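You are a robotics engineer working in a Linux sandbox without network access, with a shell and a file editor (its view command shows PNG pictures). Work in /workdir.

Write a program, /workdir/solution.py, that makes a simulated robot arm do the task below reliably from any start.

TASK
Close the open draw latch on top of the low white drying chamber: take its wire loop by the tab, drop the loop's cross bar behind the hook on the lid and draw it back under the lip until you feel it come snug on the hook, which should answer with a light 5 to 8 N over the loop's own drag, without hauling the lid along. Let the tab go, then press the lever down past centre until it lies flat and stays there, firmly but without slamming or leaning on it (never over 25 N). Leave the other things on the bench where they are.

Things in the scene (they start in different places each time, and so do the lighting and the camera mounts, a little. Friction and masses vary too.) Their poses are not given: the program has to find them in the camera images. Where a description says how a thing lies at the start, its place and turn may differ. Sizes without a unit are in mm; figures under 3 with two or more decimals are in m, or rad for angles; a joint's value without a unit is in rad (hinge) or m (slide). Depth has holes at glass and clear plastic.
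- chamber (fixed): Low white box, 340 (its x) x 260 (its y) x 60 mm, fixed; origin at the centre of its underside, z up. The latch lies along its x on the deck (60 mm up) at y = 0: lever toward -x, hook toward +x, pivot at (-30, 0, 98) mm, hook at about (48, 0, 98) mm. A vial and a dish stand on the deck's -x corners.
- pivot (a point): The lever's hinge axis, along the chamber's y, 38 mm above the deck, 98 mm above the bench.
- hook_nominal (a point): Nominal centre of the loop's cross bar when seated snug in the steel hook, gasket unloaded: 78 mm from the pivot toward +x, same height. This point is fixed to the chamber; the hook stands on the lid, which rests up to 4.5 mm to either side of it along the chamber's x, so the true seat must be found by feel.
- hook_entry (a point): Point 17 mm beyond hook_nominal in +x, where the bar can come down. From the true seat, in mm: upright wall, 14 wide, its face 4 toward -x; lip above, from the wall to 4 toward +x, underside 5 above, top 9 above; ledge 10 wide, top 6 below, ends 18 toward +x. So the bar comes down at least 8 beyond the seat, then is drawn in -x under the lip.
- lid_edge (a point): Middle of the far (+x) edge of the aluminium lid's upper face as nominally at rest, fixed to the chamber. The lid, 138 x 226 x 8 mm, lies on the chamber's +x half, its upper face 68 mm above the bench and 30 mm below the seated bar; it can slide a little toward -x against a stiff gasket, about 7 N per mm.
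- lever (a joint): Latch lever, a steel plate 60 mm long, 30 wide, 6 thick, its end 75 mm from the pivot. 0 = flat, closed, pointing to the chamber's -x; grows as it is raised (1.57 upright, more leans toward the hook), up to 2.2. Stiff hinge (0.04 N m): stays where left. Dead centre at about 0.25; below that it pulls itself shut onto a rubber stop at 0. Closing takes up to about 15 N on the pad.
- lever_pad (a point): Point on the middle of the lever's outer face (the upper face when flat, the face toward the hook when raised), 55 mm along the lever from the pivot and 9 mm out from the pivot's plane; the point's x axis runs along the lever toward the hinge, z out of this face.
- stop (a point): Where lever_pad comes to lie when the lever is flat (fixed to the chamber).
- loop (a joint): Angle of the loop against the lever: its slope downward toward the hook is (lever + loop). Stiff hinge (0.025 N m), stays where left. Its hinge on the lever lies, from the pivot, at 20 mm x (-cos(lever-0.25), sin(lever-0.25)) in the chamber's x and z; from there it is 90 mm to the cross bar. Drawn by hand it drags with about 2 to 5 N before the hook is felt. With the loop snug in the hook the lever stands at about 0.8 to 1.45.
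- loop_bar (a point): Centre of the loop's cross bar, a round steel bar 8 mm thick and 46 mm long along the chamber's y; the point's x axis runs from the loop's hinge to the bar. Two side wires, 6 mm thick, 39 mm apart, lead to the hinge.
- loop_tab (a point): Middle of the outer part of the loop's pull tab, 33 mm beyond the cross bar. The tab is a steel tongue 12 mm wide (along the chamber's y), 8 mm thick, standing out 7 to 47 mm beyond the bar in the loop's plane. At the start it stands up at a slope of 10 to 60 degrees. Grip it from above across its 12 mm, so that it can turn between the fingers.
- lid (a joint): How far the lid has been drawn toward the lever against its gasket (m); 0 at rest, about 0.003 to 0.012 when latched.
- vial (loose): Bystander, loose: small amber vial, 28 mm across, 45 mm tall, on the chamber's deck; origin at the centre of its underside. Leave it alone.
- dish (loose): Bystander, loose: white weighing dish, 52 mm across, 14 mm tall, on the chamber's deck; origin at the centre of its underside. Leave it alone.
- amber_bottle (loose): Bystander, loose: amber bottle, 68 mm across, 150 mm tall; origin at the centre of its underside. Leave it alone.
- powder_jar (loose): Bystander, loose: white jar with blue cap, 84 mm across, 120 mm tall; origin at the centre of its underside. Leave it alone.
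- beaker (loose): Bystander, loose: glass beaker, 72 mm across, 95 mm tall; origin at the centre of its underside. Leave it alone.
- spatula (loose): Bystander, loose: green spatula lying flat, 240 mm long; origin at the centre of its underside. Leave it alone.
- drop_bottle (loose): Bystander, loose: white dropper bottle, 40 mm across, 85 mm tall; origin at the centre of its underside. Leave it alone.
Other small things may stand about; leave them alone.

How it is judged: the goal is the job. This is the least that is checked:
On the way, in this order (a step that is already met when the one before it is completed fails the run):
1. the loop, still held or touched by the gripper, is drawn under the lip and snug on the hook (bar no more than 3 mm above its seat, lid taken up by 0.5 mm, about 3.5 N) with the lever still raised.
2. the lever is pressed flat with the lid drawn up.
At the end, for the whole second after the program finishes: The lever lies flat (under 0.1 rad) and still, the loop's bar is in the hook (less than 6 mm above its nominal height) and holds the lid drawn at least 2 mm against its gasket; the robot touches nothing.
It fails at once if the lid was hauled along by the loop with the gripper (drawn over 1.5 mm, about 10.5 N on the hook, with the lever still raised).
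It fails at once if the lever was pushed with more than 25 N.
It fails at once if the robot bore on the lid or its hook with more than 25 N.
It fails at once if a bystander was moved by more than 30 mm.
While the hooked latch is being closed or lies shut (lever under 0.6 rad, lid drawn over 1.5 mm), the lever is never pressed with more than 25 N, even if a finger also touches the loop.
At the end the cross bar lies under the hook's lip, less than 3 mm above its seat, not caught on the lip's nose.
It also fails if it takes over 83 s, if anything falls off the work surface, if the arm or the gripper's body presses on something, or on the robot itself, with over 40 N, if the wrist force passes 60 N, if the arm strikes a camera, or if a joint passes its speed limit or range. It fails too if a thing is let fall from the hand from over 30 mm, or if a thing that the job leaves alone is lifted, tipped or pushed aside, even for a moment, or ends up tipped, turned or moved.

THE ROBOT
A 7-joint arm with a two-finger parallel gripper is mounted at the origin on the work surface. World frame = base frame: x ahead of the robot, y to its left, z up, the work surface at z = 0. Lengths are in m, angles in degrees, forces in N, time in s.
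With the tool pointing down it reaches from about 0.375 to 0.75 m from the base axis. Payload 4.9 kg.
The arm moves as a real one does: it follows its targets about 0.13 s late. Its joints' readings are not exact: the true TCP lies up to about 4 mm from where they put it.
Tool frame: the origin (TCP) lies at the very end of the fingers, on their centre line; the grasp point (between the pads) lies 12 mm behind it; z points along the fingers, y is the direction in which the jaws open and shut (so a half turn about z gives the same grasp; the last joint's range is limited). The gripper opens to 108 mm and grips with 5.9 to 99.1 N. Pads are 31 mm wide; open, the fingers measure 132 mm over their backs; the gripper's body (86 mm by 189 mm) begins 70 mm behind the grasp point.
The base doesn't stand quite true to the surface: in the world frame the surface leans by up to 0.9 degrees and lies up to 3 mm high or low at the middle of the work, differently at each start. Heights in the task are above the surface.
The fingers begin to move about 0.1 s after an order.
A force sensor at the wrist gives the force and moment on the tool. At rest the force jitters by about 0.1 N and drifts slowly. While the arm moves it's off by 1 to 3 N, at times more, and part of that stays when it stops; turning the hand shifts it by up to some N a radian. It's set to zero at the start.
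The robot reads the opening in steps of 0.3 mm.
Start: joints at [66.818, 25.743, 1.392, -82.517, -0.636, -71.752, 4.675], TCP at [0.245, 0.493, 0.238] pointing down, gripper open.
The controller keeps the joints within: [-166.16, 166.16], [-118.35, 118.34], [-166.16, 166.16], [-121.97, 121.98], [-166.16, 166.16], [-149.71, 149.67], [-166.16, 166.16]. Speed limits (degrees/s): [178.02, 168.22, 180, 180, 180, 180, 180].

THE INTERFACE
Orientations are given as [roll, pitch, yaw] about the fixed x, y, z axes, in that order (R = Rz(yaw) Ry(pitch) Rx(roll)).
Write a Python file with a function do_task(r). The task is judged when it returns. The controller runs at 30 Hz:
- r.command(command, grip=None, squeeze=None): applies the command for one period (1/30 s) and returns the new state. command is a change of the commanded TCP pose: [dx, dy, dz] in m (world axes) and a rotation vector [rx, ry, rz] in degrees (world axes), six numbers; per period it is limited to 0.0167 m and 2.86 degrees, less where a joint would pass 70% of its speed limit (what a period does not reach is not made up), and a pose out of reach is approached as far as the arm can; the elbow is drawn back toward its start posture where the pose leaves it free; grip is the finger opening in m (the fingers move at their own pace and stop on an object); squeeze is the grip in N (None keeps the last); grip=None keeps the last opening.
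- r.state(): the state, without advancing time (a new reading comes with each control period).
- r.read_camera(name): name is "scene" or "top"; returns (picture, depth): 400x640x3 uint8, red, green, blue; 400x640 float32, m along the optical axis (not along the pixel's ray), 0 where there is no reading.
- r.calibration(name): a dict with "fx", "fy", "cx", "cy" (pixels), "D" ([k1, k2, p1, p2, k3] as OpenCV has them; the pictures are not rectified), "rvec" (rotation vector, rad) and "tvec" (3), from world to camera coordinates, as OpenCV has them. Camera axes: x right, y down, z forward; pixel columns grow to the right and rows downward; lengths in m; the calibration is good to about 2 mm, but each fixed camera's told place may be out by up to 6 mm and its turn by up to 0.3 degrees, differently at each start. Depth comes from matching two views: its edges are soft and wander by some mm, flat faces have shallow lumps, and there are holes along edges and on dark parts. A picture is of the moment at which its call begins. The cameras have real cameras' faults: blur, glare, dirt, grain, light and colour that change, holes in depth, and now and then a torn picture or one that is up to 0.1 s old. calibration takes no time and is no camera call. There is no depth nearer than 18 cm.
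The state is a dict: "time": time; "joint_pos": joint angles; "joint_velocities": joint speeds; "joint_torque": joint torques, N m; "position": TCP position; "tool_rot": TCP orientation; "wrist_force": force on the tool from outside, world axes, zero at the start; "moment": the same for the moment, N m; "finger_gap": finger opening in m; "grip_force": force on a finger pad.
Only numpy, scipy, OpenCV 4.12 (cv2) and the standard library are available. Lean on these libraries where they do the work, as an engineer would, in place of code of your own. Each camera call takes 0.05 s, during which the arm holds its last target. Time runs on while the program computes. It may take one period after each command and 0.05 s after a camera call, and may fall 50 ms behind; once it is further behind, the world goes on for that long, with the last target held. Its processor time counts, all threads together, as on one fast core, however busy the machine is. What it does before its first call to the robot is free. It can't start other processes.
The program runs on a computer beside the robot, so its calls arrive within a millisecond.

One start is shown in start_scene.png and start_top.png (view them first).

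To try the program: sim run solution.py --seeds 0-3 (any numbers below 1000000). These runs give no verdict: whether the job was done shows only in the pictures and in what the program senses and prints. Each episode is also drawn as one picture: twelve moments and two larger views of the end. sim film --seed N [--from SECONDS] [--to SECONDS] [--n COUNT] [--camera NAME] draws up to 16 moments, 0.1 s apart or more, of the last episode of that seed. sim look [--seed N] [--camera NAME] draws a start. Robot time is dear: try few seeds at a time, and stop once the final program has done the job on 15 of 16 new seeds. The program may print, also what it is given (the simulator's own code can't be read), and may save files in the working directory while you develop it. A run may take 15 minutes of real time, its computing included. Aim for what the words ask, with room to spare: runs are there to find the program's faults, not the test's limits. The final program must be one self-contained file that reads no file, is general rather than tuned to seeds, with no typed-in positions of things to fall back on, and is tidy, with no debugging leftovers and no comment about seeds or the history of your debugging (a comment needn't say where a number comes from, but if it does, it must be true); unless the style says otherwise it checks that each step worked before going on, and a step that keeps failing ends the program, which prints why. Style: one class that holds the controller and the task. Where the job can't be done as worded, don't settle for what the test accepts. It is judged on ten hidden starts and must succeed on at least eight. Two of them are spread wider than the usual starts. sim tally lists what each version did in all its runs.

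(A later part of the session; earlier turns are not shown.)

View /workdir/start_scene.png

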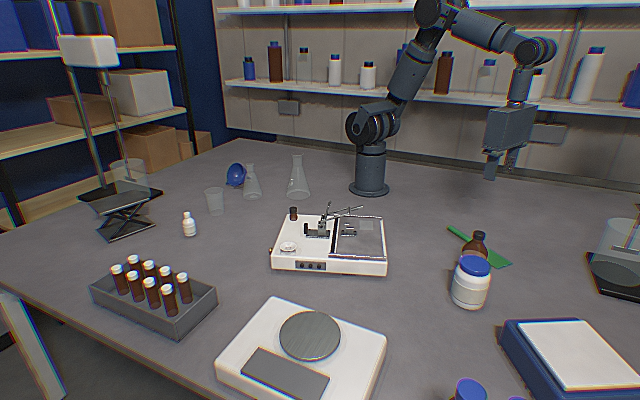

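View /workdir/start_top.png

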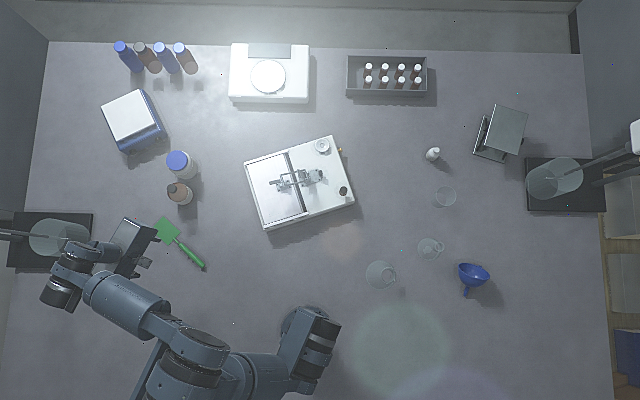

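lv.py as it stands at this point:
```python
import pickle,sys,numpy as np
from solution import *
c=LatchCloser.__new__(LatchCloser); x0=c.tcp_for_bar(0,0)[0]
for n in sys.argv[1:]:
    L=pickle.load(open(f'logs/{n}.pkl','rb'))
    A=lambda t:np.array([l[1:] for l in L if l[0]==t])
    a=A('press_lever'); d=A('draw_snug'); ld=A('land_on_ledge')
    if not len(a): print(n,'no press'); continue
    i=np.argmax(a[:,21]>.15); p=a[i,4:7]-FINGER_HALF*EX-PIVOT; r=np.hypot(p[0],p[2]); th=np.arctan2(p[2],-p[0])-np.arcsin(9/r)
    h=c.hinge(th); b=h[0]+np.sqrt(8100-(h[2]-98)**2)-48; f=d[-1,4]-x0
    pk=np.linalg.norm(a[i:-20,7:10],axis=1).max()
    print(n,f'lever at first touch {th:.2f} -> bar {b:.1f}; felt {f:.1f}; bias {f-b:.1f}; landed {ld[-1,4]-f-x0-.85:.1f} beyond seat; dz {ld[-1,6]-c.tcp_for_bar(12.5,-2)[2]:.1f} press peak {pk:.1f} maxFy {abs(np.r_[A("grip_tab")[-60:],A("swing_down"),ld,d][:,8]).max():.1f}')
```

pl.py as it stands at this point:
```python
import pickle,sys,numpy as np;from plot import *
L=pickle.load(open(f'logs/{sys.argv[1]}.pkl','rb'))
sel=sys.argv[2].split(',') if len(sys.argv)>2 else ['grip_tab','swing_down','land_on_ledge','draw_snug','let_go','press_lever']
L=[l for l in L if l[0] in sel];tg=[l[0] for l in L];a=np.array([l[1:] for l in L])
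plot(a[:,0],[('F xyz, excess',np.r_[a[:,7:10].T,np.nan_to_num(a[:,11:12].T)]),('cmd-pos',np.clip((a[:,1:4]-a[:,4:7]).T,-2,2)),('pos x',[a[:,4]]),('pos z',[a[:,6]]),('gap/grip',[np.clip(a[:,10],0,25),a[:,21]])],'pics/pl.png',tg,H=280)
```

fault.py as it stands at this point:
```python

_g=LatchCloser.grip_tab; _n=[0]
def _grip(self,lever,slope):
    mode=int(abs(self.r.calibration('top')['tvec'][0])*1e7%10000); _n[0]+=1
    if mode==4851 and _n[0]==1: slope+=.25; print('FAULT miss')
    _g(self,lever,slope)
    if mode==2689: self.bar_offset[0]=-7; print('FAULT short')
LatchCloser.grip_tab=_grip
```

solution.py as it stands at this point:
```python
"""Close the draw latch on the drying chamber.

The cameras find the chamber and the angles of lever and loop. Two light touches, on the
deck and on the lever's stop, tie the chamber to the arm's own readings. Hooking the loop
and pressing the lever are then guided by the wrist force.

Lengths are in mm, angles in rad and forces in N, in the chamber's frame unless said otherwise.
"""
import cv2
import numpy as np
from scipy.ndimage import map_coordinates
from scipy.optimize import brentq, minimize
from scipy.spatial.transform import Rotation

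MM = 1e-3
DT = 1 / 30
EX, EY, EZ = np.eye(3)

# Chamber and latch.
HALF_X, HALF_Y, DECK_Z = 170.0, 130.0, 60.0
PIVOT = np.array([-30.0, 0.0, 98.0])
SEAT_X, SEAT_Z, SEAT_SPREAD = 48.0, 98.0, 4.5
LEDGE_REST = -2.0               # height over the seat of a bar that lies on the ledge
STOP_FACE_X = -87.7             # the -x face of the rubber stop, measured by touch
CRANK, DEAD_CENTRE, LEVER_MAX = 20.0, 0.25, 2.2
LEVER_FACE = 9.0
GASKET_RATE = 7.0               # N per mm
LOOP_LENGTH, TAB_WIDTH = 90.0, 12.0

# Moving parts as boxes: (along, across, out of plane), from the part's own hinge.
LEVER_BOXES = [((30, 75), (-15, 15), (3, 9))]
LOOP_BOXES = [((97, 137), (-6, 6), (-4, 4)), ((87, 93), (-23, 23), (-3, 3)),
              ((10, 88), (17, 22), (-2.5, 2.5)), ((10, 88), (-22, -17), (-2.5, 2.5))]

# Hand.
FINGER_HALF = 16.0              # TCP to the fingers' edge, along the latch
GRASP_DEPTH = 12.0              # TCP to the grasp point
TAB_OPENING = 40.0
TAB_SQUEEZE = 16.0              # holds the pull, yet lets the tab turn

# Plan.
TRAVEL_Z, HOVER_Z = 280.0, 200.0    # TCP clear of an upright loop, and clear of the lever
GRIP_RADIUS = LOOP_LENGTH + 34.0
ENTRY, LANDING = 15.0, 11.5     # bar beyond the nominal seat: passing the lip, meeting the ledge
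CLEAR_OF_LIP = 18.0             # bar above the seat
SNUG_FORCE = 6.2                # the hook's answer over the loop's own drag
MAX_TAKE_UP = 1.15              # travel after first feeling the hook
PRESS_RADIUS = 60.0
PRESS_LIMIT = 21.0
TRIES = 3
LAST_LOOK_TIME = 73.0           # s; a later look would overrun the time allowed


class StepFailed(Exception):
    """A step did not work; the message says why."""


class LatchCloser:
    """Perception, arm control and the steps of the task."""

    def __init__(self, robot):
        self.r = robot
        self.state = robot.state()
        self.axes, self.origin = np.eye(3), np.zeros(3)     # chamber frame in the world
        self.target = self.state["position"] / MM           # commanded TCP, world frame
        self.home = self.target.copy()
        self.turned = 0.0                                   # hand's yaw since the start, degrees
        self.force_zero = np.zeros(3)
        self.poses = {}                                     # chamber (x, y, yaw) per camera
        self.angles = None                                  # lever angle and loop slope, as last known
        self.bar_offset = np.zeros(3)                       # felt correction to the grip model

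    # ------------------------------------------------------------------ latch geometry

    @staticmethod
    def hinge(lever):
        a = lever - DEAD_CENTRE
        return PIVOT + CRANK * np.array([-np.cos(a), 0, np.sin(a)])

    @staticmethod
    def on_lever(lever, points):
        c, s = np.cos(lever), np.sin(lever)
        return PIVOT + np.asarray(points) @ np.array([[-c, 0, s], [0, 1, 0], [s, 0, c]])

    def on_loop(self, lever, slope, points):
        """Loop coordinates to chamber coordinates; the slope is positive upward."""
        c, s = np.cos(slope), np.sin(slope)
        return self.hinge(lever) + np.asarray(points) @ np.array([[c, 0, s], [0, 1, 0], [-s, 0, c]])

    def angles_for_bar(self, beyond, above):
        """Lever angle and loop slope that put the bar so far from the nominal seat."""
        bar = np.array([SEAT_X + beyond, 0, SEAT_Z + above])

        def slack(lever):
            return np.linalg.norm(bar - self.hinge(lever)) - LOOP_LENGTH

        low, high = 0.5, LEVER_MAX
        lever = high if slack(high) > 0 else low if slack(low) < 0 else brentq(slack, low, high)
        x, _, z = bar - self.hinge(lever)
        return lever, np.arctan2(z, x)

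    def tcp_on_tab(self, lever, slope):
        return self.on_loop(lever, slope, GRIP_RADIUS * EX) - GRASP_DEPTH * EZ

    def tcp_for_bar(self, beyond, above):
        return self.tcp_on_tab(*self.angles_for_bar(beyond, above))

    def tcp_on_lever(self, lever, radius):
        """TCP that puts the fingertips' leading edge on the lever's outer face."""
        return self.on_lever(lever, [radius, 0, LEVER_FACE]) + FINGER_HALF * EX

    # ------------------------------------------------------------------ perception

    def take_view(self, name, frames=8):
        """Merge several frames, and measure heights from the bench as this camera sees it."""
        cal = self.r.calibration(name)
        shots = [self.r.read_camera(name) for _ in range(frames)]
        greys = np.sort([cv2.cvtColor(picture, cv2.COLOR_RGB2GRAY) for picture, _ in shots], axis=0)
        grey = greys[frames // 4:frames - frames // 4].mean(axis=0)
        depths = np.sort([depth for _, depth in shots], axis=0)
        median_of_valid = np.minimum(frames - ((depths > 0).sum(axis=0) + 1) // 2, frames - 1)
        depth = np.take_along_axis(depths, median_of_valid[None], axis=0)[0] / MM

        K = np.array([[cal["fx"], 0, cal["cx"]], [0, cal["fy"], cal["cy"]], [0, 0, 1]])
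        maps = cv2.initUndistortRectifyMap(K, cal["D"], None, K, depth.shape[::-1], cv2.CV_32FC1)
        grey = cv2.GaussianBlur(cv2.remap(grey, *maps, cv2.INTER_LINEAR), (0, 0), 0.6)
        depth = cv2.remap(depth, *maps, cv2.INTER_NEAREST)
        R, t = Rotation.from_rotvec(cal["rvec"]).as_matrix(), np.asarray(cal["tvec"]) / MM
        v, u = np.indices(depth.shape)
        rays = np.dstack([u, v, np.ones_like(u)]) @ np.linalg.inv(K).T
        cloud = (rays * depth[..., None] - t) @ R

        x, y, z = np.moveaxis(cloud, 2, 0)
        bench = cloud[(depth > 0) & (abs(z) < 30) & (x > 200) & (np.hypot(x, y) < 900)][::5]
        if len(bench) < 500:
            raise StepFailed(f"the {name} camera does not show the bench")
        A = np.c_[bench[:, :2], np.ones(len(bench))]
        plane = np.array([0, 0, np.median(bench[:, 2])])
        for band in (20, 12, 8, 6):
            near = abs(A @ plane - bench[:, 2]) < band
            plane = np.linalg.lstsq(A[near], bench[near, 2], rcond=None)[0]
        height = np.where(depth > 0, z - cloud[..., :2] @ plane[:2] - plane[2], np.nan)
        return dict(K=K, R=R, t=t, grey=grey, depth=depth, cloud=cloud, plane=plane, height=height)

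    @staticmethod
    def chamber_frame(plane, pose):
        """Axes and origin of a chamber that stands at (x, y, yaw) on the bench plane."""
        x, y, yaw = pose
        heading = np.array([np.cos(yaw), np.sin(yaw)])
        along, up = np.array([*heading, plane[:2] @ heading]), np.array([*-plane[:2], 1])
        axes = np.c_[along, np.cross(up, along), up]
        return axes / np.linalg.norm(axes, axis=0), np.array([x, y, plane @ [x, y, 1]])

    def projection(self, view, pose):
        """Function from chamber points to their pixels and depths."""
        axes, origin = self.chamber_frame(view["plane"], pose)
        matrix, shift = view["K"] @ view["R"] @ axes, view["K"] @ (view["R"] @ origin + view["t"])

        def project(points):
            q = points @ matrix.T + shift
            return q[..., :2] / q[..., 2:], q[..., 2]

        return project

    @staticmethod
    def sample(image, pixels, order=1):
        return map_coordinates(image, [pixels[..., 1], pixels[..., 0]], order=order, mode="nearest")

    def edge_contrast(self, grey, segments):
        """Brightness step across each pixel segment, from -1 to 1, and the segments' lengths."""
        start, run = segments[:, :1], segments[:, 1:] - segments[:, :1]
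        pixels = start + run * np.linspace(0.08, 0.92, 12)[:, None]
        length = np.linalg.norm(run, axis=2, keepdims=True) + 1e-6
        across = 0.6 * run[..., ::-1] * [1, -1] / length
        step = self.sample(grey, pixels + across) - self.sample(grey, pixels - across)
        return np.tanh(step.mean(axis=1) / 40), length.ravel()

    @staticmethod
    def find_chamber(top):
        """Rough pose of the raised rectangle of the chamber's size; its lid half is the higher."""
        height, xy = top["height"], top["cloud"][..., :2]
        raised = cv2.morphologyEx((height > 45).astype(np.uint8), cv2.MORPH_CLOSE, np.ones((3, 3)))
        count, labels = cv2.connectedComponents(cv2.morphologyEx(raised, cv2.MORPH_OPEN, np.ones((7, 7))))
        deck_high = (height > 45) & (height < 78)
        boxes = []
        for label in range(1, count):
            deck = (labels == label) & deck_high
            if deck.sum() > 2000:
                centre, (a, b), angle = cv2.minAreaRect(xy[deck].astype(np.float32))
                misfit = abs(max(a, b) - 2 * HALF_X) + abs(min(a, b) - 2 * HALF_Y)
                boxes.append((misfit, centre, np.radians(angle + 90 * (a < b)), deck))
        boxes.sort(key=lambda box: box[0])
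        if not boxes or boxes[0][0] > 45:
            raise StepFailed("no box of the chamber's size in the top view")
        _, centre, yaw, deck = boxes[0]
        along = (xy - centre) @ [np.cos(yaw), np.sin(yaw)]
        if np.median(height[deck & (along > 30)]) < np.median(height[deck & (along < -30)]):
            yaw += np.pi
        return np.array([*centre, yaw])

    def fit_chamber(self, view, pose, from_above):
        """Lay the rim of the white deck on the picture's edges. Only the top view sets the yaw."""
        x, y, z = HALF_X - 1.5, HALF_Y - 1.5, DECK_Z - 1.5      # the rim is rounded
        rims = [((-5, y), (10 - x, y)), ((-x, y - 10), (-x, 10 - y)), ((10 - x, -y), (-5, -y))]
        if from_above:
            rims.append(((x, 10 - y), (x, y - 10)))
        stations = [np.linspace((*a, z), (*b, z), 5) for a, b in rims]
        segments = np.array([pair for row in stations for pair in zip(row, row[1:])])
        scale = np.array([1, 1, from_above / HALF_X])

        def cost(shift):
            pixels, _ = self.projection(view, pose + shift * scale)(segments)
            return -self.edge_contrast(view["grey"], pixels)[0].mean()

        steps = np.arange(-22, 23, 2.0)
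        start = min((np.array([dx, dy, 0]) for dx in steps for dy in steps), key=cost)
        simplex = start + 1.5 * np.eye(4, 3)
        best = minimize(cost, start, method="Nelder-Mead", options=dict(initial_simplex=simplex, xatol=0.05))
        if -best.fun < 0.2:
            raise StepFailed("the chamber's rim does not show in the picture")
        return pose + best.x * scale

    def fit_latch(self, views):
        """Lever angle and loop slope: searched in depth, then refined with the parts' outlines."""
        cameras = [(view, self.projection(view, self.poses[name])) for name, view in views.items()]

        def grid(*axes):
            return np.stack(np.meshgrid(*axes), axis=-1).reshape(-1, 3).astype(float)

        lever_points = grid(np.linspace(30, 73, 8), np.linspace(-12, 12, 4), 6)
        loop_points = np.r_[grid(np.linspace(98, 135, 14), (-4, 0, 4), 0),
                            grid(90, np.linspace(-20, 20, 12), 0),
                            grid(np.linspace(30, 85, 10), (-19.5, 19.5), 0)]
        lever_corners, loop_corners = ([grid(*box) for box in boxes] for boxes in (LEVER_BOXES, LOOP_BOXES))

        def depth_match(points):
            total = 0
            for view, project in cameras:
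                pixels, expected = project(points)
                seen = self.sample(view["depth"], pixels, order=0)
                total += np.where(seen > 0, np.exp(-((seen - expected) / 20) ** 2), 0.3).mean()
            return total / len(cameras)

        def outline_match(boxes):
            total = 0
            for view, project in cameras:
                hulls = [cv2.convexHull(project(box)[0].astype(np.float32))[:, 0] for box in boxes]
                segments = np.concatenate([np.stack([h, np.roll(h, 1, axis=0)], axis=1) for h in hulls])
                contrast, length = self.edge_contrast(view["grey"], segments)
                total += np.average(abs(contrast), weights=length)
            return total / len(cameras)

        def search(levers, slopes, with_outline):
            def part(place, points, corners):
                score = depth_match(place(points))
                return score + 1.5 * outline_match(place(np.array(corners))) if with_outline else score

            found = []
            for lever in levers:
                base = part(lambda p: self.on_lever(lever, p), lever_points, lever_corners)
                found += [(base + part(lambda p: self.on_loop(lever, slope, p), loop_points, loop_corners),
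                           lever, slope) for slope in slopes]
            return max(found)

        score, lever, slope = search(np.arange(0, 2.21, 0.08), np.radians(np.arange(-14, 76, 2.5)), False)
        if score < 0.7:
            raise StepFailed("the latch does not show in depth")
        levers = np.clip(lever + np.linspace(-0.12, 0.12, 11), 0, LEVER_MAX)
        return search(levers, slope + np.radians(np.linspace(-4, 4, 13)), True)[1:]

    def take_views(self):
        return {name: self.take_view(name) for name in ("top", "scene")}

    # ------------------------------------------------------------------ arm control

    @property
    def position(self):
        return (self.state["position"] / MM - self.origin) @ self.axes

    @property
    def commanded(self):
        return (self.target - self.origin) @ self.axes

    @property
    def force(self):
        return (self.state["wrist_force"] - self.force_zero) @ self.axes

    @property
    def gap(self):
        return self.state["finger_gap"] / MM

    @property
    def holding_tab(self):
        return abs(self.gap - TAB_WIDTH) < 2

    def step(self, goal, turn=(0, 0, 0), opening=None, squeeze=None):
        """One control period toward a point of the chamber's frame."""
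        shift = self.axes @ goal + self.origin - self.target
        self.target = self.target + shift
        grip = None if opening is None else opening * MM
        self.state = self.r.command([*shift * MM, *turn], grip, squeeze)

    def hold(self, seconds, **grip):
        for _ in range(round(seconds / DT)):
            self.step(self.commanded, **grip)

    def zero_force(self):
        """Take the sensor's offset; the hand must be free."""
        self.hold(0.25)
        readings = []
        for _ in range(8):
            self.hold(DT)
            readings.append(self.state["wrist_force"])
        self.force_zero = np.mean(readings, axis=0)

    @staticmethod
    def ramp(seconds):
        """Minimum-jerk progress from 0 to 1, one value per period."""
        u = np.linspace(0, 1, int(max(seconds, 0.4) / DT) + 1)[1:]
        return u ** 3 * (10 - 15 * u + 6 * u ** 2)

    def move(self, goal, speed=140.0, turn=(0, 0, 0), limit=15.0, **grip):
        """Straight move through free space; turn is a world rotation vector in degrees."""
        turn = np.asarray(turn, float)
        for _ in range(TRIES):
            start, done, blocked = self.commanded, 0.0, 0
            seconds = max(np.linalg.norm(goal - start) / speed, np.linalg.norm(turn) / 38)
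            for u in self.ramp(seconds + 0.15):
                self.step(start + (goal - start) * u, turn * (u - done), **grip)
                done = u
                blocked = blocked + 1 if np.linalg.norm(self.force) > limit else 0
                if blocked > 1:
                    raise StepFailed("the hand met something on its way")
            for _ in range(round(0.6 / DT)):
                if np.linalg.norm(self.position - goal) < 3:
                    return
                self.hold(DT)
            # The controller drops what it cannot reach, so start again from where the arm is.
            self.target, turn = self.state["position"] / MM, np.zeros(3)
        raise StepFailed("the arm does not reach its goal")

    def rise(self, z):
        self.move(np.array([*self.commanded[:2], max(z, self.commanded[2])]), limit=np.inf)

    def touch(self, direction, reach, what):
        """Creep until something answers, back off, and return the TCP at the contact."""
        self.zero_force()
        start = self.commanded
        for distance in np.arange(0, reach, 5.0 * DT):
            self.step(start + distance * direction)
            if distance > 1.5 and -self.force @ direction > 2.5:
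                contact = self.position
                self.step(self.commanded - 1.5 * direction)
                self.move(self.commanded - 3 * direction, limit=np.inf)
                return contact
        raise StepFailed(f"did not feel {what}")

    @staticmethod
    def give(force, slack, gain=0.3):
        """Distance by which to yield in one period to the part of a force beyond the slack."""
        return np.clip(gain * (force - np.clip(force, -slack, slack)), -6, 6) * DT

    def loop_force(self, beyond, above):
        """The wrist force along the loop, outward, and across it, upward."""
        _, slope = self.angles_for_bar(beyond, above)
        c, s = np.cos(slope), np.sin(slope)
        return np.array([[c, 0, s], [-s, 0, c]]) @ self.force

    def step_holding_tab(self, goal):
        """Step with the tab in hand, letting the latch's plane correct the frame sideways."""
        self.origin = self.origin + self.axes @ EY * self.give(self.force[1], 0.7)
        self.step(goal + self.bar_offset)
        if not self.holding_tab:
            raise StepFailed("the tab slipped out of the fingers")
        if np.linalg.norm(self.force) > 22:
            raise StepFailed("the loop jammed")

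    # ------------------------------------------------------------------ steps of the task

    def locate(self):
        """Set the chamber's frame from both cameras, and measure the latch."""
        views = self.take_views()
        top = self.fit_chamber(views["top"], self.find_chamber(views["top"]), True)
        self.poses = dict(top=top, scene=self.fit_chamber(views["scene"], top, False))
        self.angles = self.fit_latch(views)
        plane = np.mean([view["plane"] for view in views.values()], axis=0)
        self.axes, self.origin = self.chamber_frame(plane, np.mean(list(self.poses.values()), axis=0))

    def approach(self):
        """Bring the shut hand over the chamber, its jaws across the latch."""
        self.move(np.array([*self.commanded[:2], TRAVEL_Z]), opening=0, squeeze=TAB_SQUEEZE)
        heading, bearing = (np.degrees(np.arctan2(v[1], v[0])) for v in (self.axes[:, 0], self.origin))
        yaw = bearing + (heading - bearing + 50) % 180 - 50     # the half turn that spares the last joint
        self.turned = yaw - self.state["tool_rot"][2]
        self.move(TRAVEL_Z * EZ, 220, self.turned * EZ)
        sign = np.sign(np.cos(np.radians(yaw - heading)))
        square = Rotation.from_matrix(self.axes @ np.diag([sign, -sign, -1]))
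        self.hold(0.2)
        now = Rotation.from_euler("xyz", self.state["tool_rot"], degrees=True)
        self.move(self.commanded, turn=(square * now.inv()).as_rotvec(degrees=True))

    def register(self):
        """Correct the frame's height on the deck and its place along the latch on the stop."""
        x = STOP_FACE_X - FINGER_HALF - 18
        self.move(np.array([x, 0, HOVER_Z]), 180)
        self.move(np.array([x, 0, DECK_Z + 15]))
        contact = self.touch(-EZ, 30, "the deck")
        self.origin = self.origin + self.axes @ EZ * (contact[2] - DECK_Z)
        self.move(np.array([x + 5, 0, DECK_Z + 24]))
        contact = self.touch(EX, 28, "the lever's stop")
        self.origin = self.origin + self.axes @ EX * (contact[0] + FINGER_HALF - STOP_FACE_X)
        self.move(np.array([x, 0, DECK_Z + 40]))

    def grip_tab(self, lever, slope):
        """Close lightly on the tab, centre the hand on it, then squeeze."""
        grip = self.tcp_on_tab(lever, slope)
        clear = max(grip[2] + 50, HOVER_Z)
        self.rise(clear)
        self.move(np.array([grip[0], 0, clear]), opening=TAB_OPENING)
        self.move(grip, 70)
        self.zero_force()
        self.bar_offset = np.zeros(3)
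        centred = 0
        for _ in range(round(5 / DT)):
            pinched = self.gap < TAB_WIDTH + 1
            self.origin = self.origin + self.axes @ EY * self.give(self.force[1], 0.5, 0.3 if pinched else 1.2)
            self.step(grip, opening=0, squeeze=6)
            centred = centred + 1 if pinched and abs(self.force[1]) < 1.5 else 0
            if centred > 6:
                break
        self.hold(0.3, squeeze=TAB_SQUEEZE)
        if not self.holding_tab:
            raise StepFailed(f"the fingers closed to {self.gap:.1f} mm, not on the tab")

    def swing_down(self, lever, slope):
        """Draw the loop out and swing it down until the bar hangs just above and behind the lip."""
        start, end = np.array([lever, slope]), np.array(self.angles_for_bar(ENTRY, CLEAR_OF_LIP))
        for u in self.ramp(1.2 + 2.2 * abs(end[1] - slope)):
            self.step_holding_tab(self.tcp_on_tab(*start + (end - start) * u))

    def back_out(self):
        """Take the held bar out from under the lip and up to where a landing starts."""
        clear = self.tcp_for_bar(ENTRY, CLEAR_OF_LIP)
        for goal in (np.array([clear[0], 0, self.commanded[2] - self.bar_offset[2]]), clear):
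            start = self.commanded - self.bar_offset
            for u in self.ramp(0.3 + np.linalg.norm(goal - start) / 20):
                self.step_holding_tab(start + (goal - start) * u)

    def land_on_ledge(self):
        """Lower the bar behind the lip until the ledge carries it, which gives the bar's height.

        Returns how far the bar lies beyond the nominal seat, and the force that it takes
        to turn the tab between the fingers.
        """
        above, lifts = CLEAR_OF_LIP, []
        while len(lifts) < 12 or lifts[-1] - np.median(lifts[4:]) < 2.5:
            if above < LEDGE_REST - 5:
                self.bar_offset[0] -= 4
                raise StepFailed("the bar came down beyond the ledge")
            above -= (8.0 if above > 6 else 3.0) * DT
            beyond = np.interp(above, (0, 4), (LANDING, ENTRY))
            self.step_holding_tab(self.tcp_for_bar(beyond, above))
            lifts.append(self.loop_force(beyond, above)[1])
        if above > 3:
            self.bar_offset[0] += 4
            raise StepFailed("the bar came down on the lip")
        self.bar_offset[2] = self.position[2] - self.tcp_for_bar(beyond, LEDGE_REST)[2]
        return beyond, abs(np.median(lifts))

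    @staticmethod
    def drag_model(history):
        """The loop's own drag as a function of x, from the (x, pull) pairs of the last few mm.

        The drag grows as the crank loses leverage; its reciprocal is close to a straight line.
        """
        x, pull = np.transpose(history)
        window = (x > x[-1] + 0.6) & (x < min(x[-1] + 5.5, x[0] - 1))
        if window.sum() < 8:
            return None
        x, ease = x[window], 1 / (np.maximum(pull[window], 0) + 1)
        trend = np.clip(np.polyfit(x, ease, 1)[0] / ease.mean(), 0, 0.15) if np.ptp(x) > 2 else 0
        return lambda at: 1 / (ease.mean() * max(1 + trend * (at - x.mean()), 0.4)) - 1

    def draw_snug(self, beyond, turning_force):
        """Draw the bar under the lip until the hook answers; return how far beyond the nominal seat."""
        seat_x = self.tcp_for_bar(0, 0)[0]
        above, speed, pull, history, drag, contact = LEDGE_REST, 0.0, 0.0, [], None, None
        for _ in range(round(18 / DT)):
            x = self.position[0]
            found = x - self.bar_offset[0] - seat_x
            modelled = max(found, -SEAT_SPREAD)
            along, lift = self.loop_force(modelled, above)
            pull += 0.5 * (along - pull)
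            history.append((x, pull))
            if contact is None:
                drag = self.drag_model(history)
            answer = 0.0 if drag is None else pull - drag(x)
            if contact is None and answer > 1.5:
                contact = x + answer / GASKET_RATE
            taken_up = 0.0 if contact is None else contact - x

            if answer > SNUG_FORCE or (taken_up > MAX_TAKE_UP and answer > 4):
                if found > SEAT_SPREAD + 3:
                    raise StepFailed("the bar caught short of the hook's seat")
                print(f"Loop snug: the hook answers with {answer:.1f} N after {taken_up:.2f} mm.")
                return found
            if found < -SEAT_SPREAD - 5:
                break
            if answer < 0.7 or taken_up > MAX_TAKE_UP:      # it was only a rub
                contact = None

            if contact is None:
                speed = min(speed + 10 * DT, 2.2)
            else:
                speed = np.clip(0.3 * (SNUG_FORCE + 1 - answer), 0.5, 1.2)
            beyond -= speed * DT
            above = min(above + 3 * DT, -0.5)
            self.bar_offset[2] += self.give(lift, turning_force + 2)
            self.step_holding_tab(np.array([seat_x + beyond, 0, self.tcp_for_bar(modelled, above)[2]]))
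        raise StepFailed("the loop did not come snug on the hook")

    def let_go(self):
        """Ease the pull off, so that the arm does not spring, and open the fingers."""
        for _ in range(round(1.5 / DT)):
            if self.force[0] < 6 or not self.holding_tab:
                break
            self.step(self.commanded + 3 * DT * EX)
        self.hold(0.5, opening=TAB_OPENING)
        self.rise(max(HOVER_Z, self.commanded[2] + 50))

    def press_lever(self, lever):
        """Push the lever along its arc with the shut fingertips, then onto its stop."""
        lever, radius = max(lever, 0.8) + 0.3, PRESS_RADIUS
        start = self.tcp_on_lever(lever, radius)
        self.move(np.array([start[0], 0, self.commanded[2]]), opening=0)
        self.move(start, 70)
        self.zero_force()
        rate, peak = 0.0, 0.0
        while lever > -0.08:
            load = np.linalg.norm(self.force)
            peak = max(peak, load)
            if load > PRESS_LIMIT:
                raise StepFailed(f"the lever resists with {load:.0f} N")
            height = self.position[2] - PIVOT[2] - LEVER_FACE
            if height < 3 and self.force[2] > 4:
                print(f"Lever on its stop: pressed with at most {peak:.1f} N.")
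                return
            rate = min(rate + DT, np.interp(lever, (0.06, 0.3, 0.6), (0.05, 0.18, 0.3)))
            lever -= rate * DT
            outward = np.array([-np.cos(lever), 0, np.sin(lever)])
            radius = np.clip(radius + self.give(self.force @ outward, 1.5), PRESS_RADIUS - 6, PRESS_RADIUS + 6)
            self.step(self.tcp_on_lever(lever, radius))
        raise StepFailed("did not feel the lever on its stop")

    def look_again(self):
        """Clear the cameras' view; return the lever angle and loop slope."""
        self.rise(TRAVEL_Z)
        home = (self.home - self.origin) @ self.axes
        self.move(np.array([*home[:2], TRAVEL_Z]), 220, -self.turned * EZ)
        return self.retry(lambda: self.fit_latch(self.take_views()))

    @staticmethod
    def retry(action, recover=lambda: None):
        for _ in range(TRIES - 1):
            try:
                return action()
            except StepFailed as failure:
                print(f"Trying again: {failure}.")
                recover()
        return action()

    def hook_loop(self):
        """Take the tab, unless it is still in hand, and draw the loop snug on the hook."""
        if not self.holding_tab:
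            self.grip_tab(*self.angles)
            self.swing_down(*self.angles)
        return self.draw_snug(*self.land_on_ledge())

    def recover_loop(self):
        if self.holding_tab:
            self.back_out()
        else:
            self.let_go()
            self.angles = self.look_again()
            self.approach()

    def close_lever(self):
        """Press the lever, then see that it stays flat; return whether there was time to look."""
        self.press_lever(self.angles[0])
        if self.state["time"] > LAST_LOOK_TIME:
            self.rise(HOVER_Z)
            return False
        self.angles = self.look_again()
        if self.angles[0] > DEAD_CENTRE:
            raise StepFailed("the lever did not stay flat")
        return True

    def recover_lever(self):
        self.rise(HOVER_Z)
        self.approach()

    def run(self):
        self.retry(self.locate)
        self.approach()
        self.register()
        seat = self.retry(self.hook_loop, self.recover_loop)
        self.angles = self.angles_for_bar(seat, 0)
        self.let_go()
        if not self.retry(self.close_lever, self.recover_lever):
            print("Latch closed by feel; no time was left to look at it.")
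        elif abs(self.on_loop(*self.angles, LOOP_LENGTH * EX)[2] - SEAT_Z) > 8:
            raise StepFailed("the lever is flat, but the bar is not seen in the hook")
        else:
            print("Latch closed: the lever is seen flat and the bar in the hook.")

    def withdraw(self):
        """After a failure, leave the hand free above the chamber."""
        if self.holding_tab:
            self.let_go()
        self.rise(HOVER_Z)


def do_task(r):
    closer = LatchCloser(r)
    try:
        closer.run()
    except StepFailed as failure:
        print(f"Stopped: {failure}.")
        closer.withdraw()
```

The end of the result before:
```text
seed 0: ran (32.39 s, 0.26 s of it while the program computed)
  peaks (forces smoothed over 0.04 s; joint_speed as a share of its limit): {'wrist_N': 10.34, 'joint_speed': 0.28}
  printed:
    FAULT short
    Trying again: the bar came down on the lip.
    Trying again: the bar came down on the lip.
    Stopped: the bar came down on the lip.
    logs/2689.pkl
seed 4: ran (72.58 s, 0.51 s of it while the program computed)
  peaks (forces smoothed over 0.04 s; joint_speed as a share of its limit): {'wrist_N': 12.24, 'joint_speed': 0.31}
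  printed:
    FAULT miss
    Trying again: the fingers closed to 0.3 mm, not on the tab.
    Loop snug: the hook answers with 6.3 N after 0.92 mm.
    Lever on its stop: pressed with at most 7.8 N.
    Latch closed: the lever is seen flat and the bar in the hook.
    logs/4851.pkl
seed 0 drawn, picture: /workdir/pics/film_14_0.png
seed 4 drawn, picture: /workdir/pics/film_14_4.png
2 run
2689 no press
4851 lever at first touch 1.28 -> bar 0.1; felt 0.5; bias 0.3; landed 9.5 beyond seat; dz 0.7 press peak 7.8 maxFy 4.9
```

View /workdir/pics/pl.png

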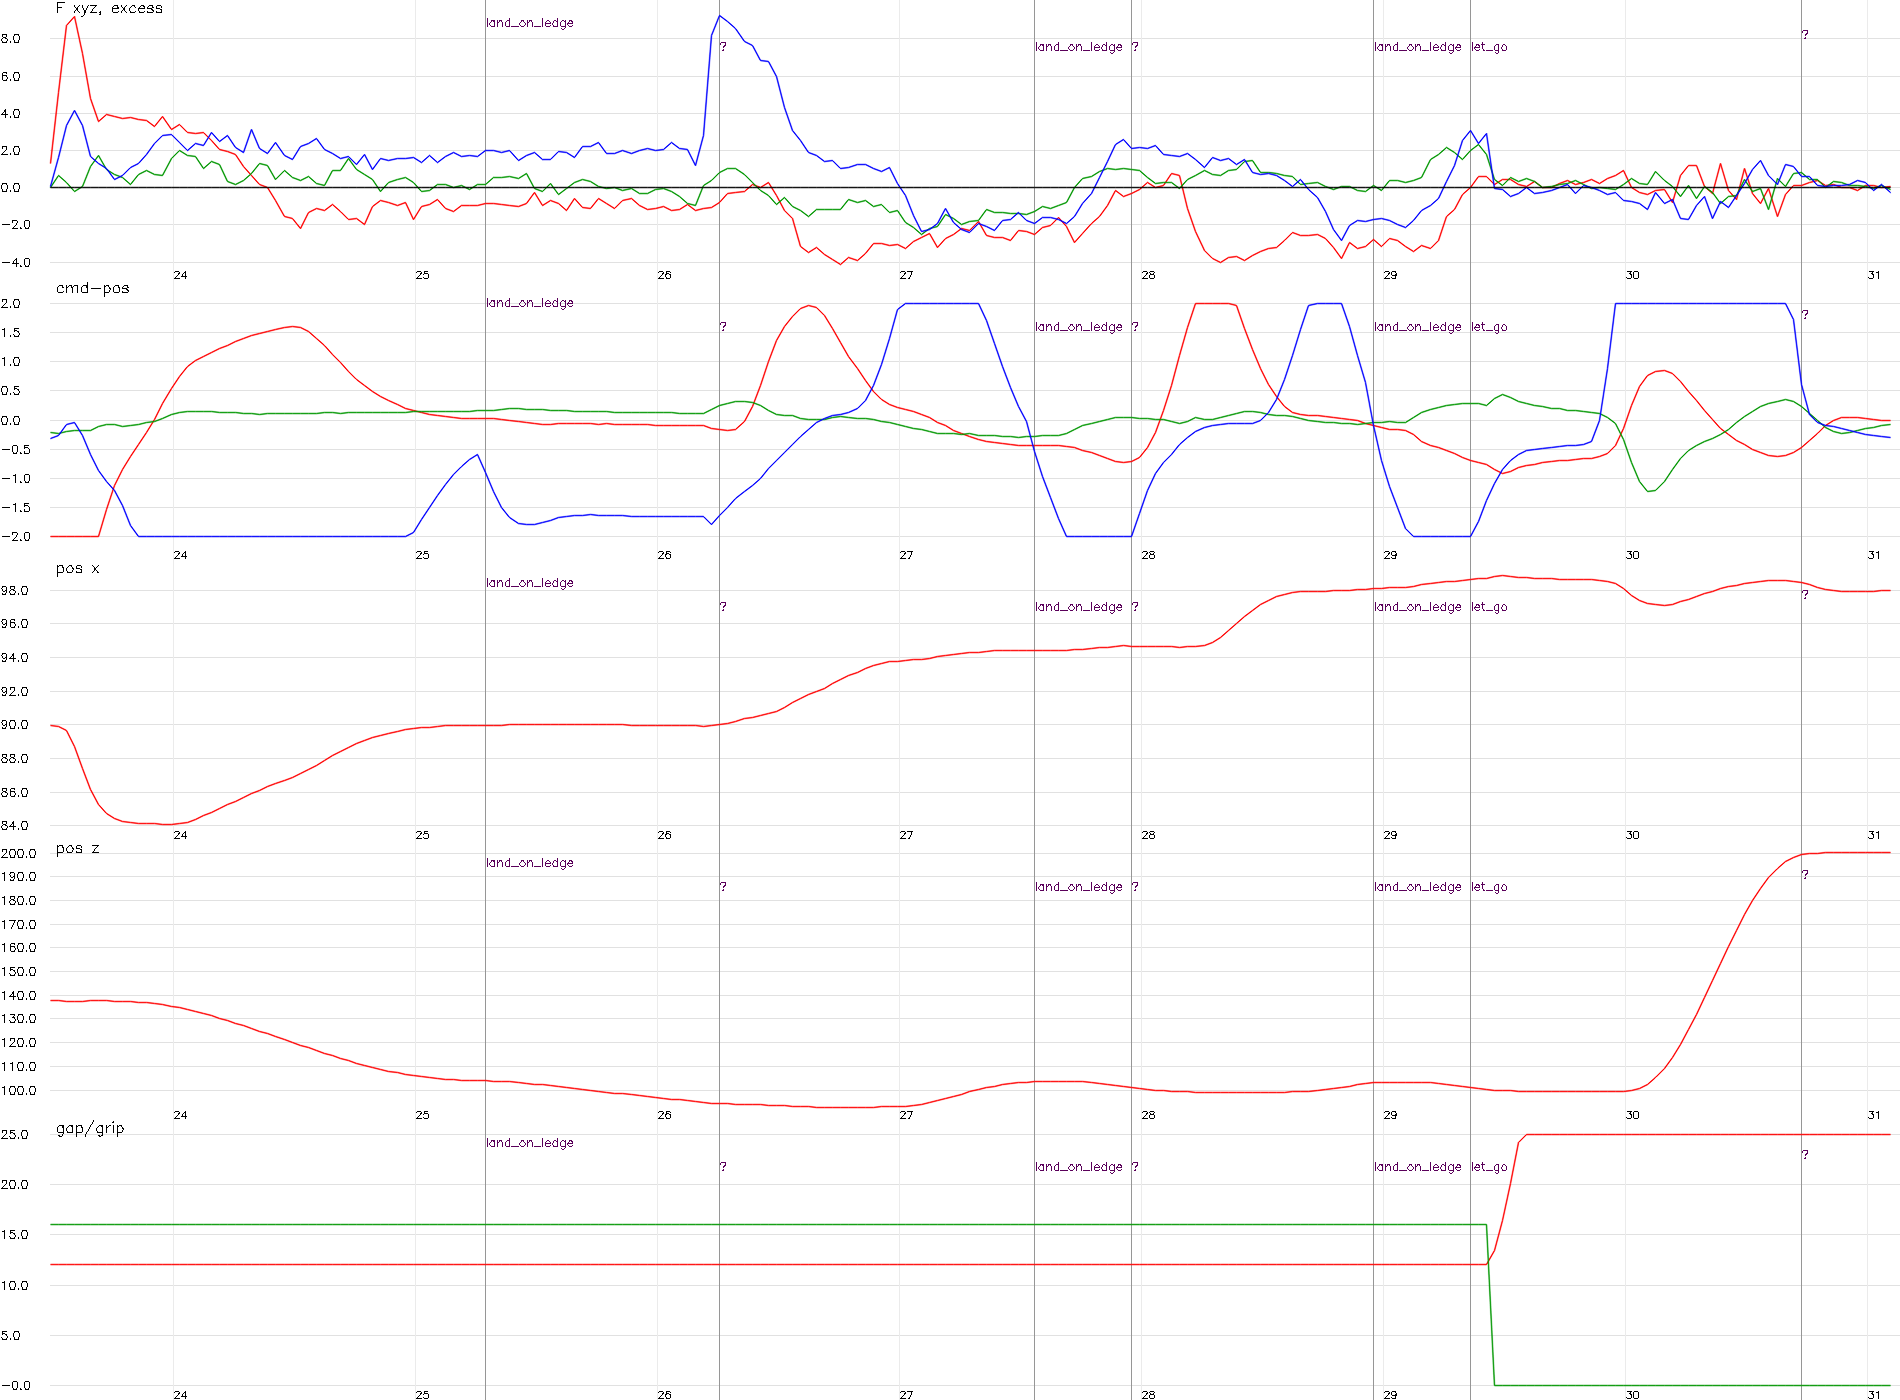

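```bash
cd /workdir; python3 - <<'E'
s=open('solution.py').read()
def rep(a,b):
    global s
    assert s.count(a)==1,a
    s=s.replace(a,b)
rep('''        """Take the held bar out from under the lip and up to where a landing starts."""
        clear = self.tcp_for_bar(ENTRY, CLEAR_OF_LIP)
        for goal in (np.array([clear[0], 0, self.commanded[2] - self.bar_offset[2]]), clear):
''','''        """Take the held bar out from under the lip, back to where a landing starts.

        It arrives from above, so that the grip's friction already acts as it will in the landing.
        """
        clear = self.tcp_for_bar(ENTRY, CLEAR_OF_LIP)
        out = np.array([clear[0], 0, self.commanded[2] - self.bar_offset[2]])
        for goal in (out, clear + 8 * EZ, clear):
''')
rep("np.linalg.norm(goal - start) / 20)","np.linalg.norm(goal - start) / 25)")
rep('''            self.swing_down(*self.angles)
''','''            if self.bar_height() > CLEAR_OF_LIP + 6:
                self.swing_down(*self.angles)
            else:
                self.back_out()
''')
rep("abs(self.on_loop(*self.angles, LOOP_LENGTH * EX)[2] - SEAT_Z) > 8","abs(self.bar_height()) > 8")
rep('''    def tcp_on_tab(''','''    def bar_height(self):
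        """Height of the bar above its seat, as last known."""
        return self.on_loop(*self.angles, LOOP_LENGTH * EX)[2] - SEAT_Z

    def tcp_on_tab(''')
rep('''        self.home = self.target.copy()
        self.turned = 0.0                                   # hand's yaw since the start, degrees
''','''        self.home, self.home_yaw = self.target.copy(), self.state["tool_rot"][2]
''')
rep('''        self.turned = yaw - self.state["tool_rot"][2]
        self.move(TRAVEL_Z * EZ, 220, self.turned * EZ)
''','''        self.move(TRAVEL_Z * EZ, 220, (yaw - self.state["tool_rot"][2]) * EZ)
''')
rep("220, -self.turned * EZ)",'220, (self.home_yaw - self.state["tool_rot"][2]) * EZ)')
open('solution.py','w').write(s)
E
cat > fault.py <<'E'

_g=LatchCloser.grip_tab
def _grip(self,lever,slope):
    mode=int(abs(self.r.calibration('top')['tvec'][0])*1e7%10000)
    _g(self,lever,slope)
    if mode==2689: self.bar_offset[0]=-7; print('FAULT short')
    if mode==2124: self.bar_offset[0]=4; print('FAULT long')
LatchCloser.grip_tab=_grip
E
cat solution.py devtail.py fault.py > devf.py; sim run devf.py --seeds 0,5; python3 lv.py 2689 2124;  python3 pl.py 2124 swing_down,land_on_ledge,draw_snug,?,let_go
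```

View /workdir/pics/pl.png

```text
seed 0: ran (59.18 s, 0.41 s of it while the program computed)
  peaks (forces smoothed over 0.04 s; joint_speed as a share of its limit): {'wrist_N': 11.87, 'joint_speed': 0.3}
  printed:
    FAULT short
    Trying again: the bar came down on the lip.
    Loop snug: the hook answers with 6.2 N after 0.86 mm.
    Lever on its stop: pressed with at most 10.7 N.
    Latch closed: the lever is seen flat and the bar in the hook.
    logs/2689.pkl
seed 5: ran (59.28 s, 0.42 s of it while the program computed)
  peaks (forces smoothed over 0.04 s; joint_speed as a share of its limit): {'wrist_N': 13.95, 'joint_speed': 0.34}
  printed:
    FAULT long
    Loop snug: the hook answers with 6.2 N after 0.81 mm.
    Lever on its stop: pressed with at most 4.6 N.
    Latch closed: the lever is seen flat and the bar in the hook.
    logs/2124.pkl
seed 0 drawn, picture: /workdir/pics/film_16_0.png
seed 5 drawn, picture: /workdir/pics/film_16_5.png
2 run
2689 lever at first touch 1.41 -> bar 2.1; felt 2.0; bias -0.1; landed 4.6 beyond seat; dz -1.5 press peak 10.7 maxFy 5.0
2124 lever at first touch 0.90 -> bar -4.7; felt -5.4; bias -0.7; landed 20.4 beyond seat; dz 1.4 press peak 3.6 maxFy 4.7
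```

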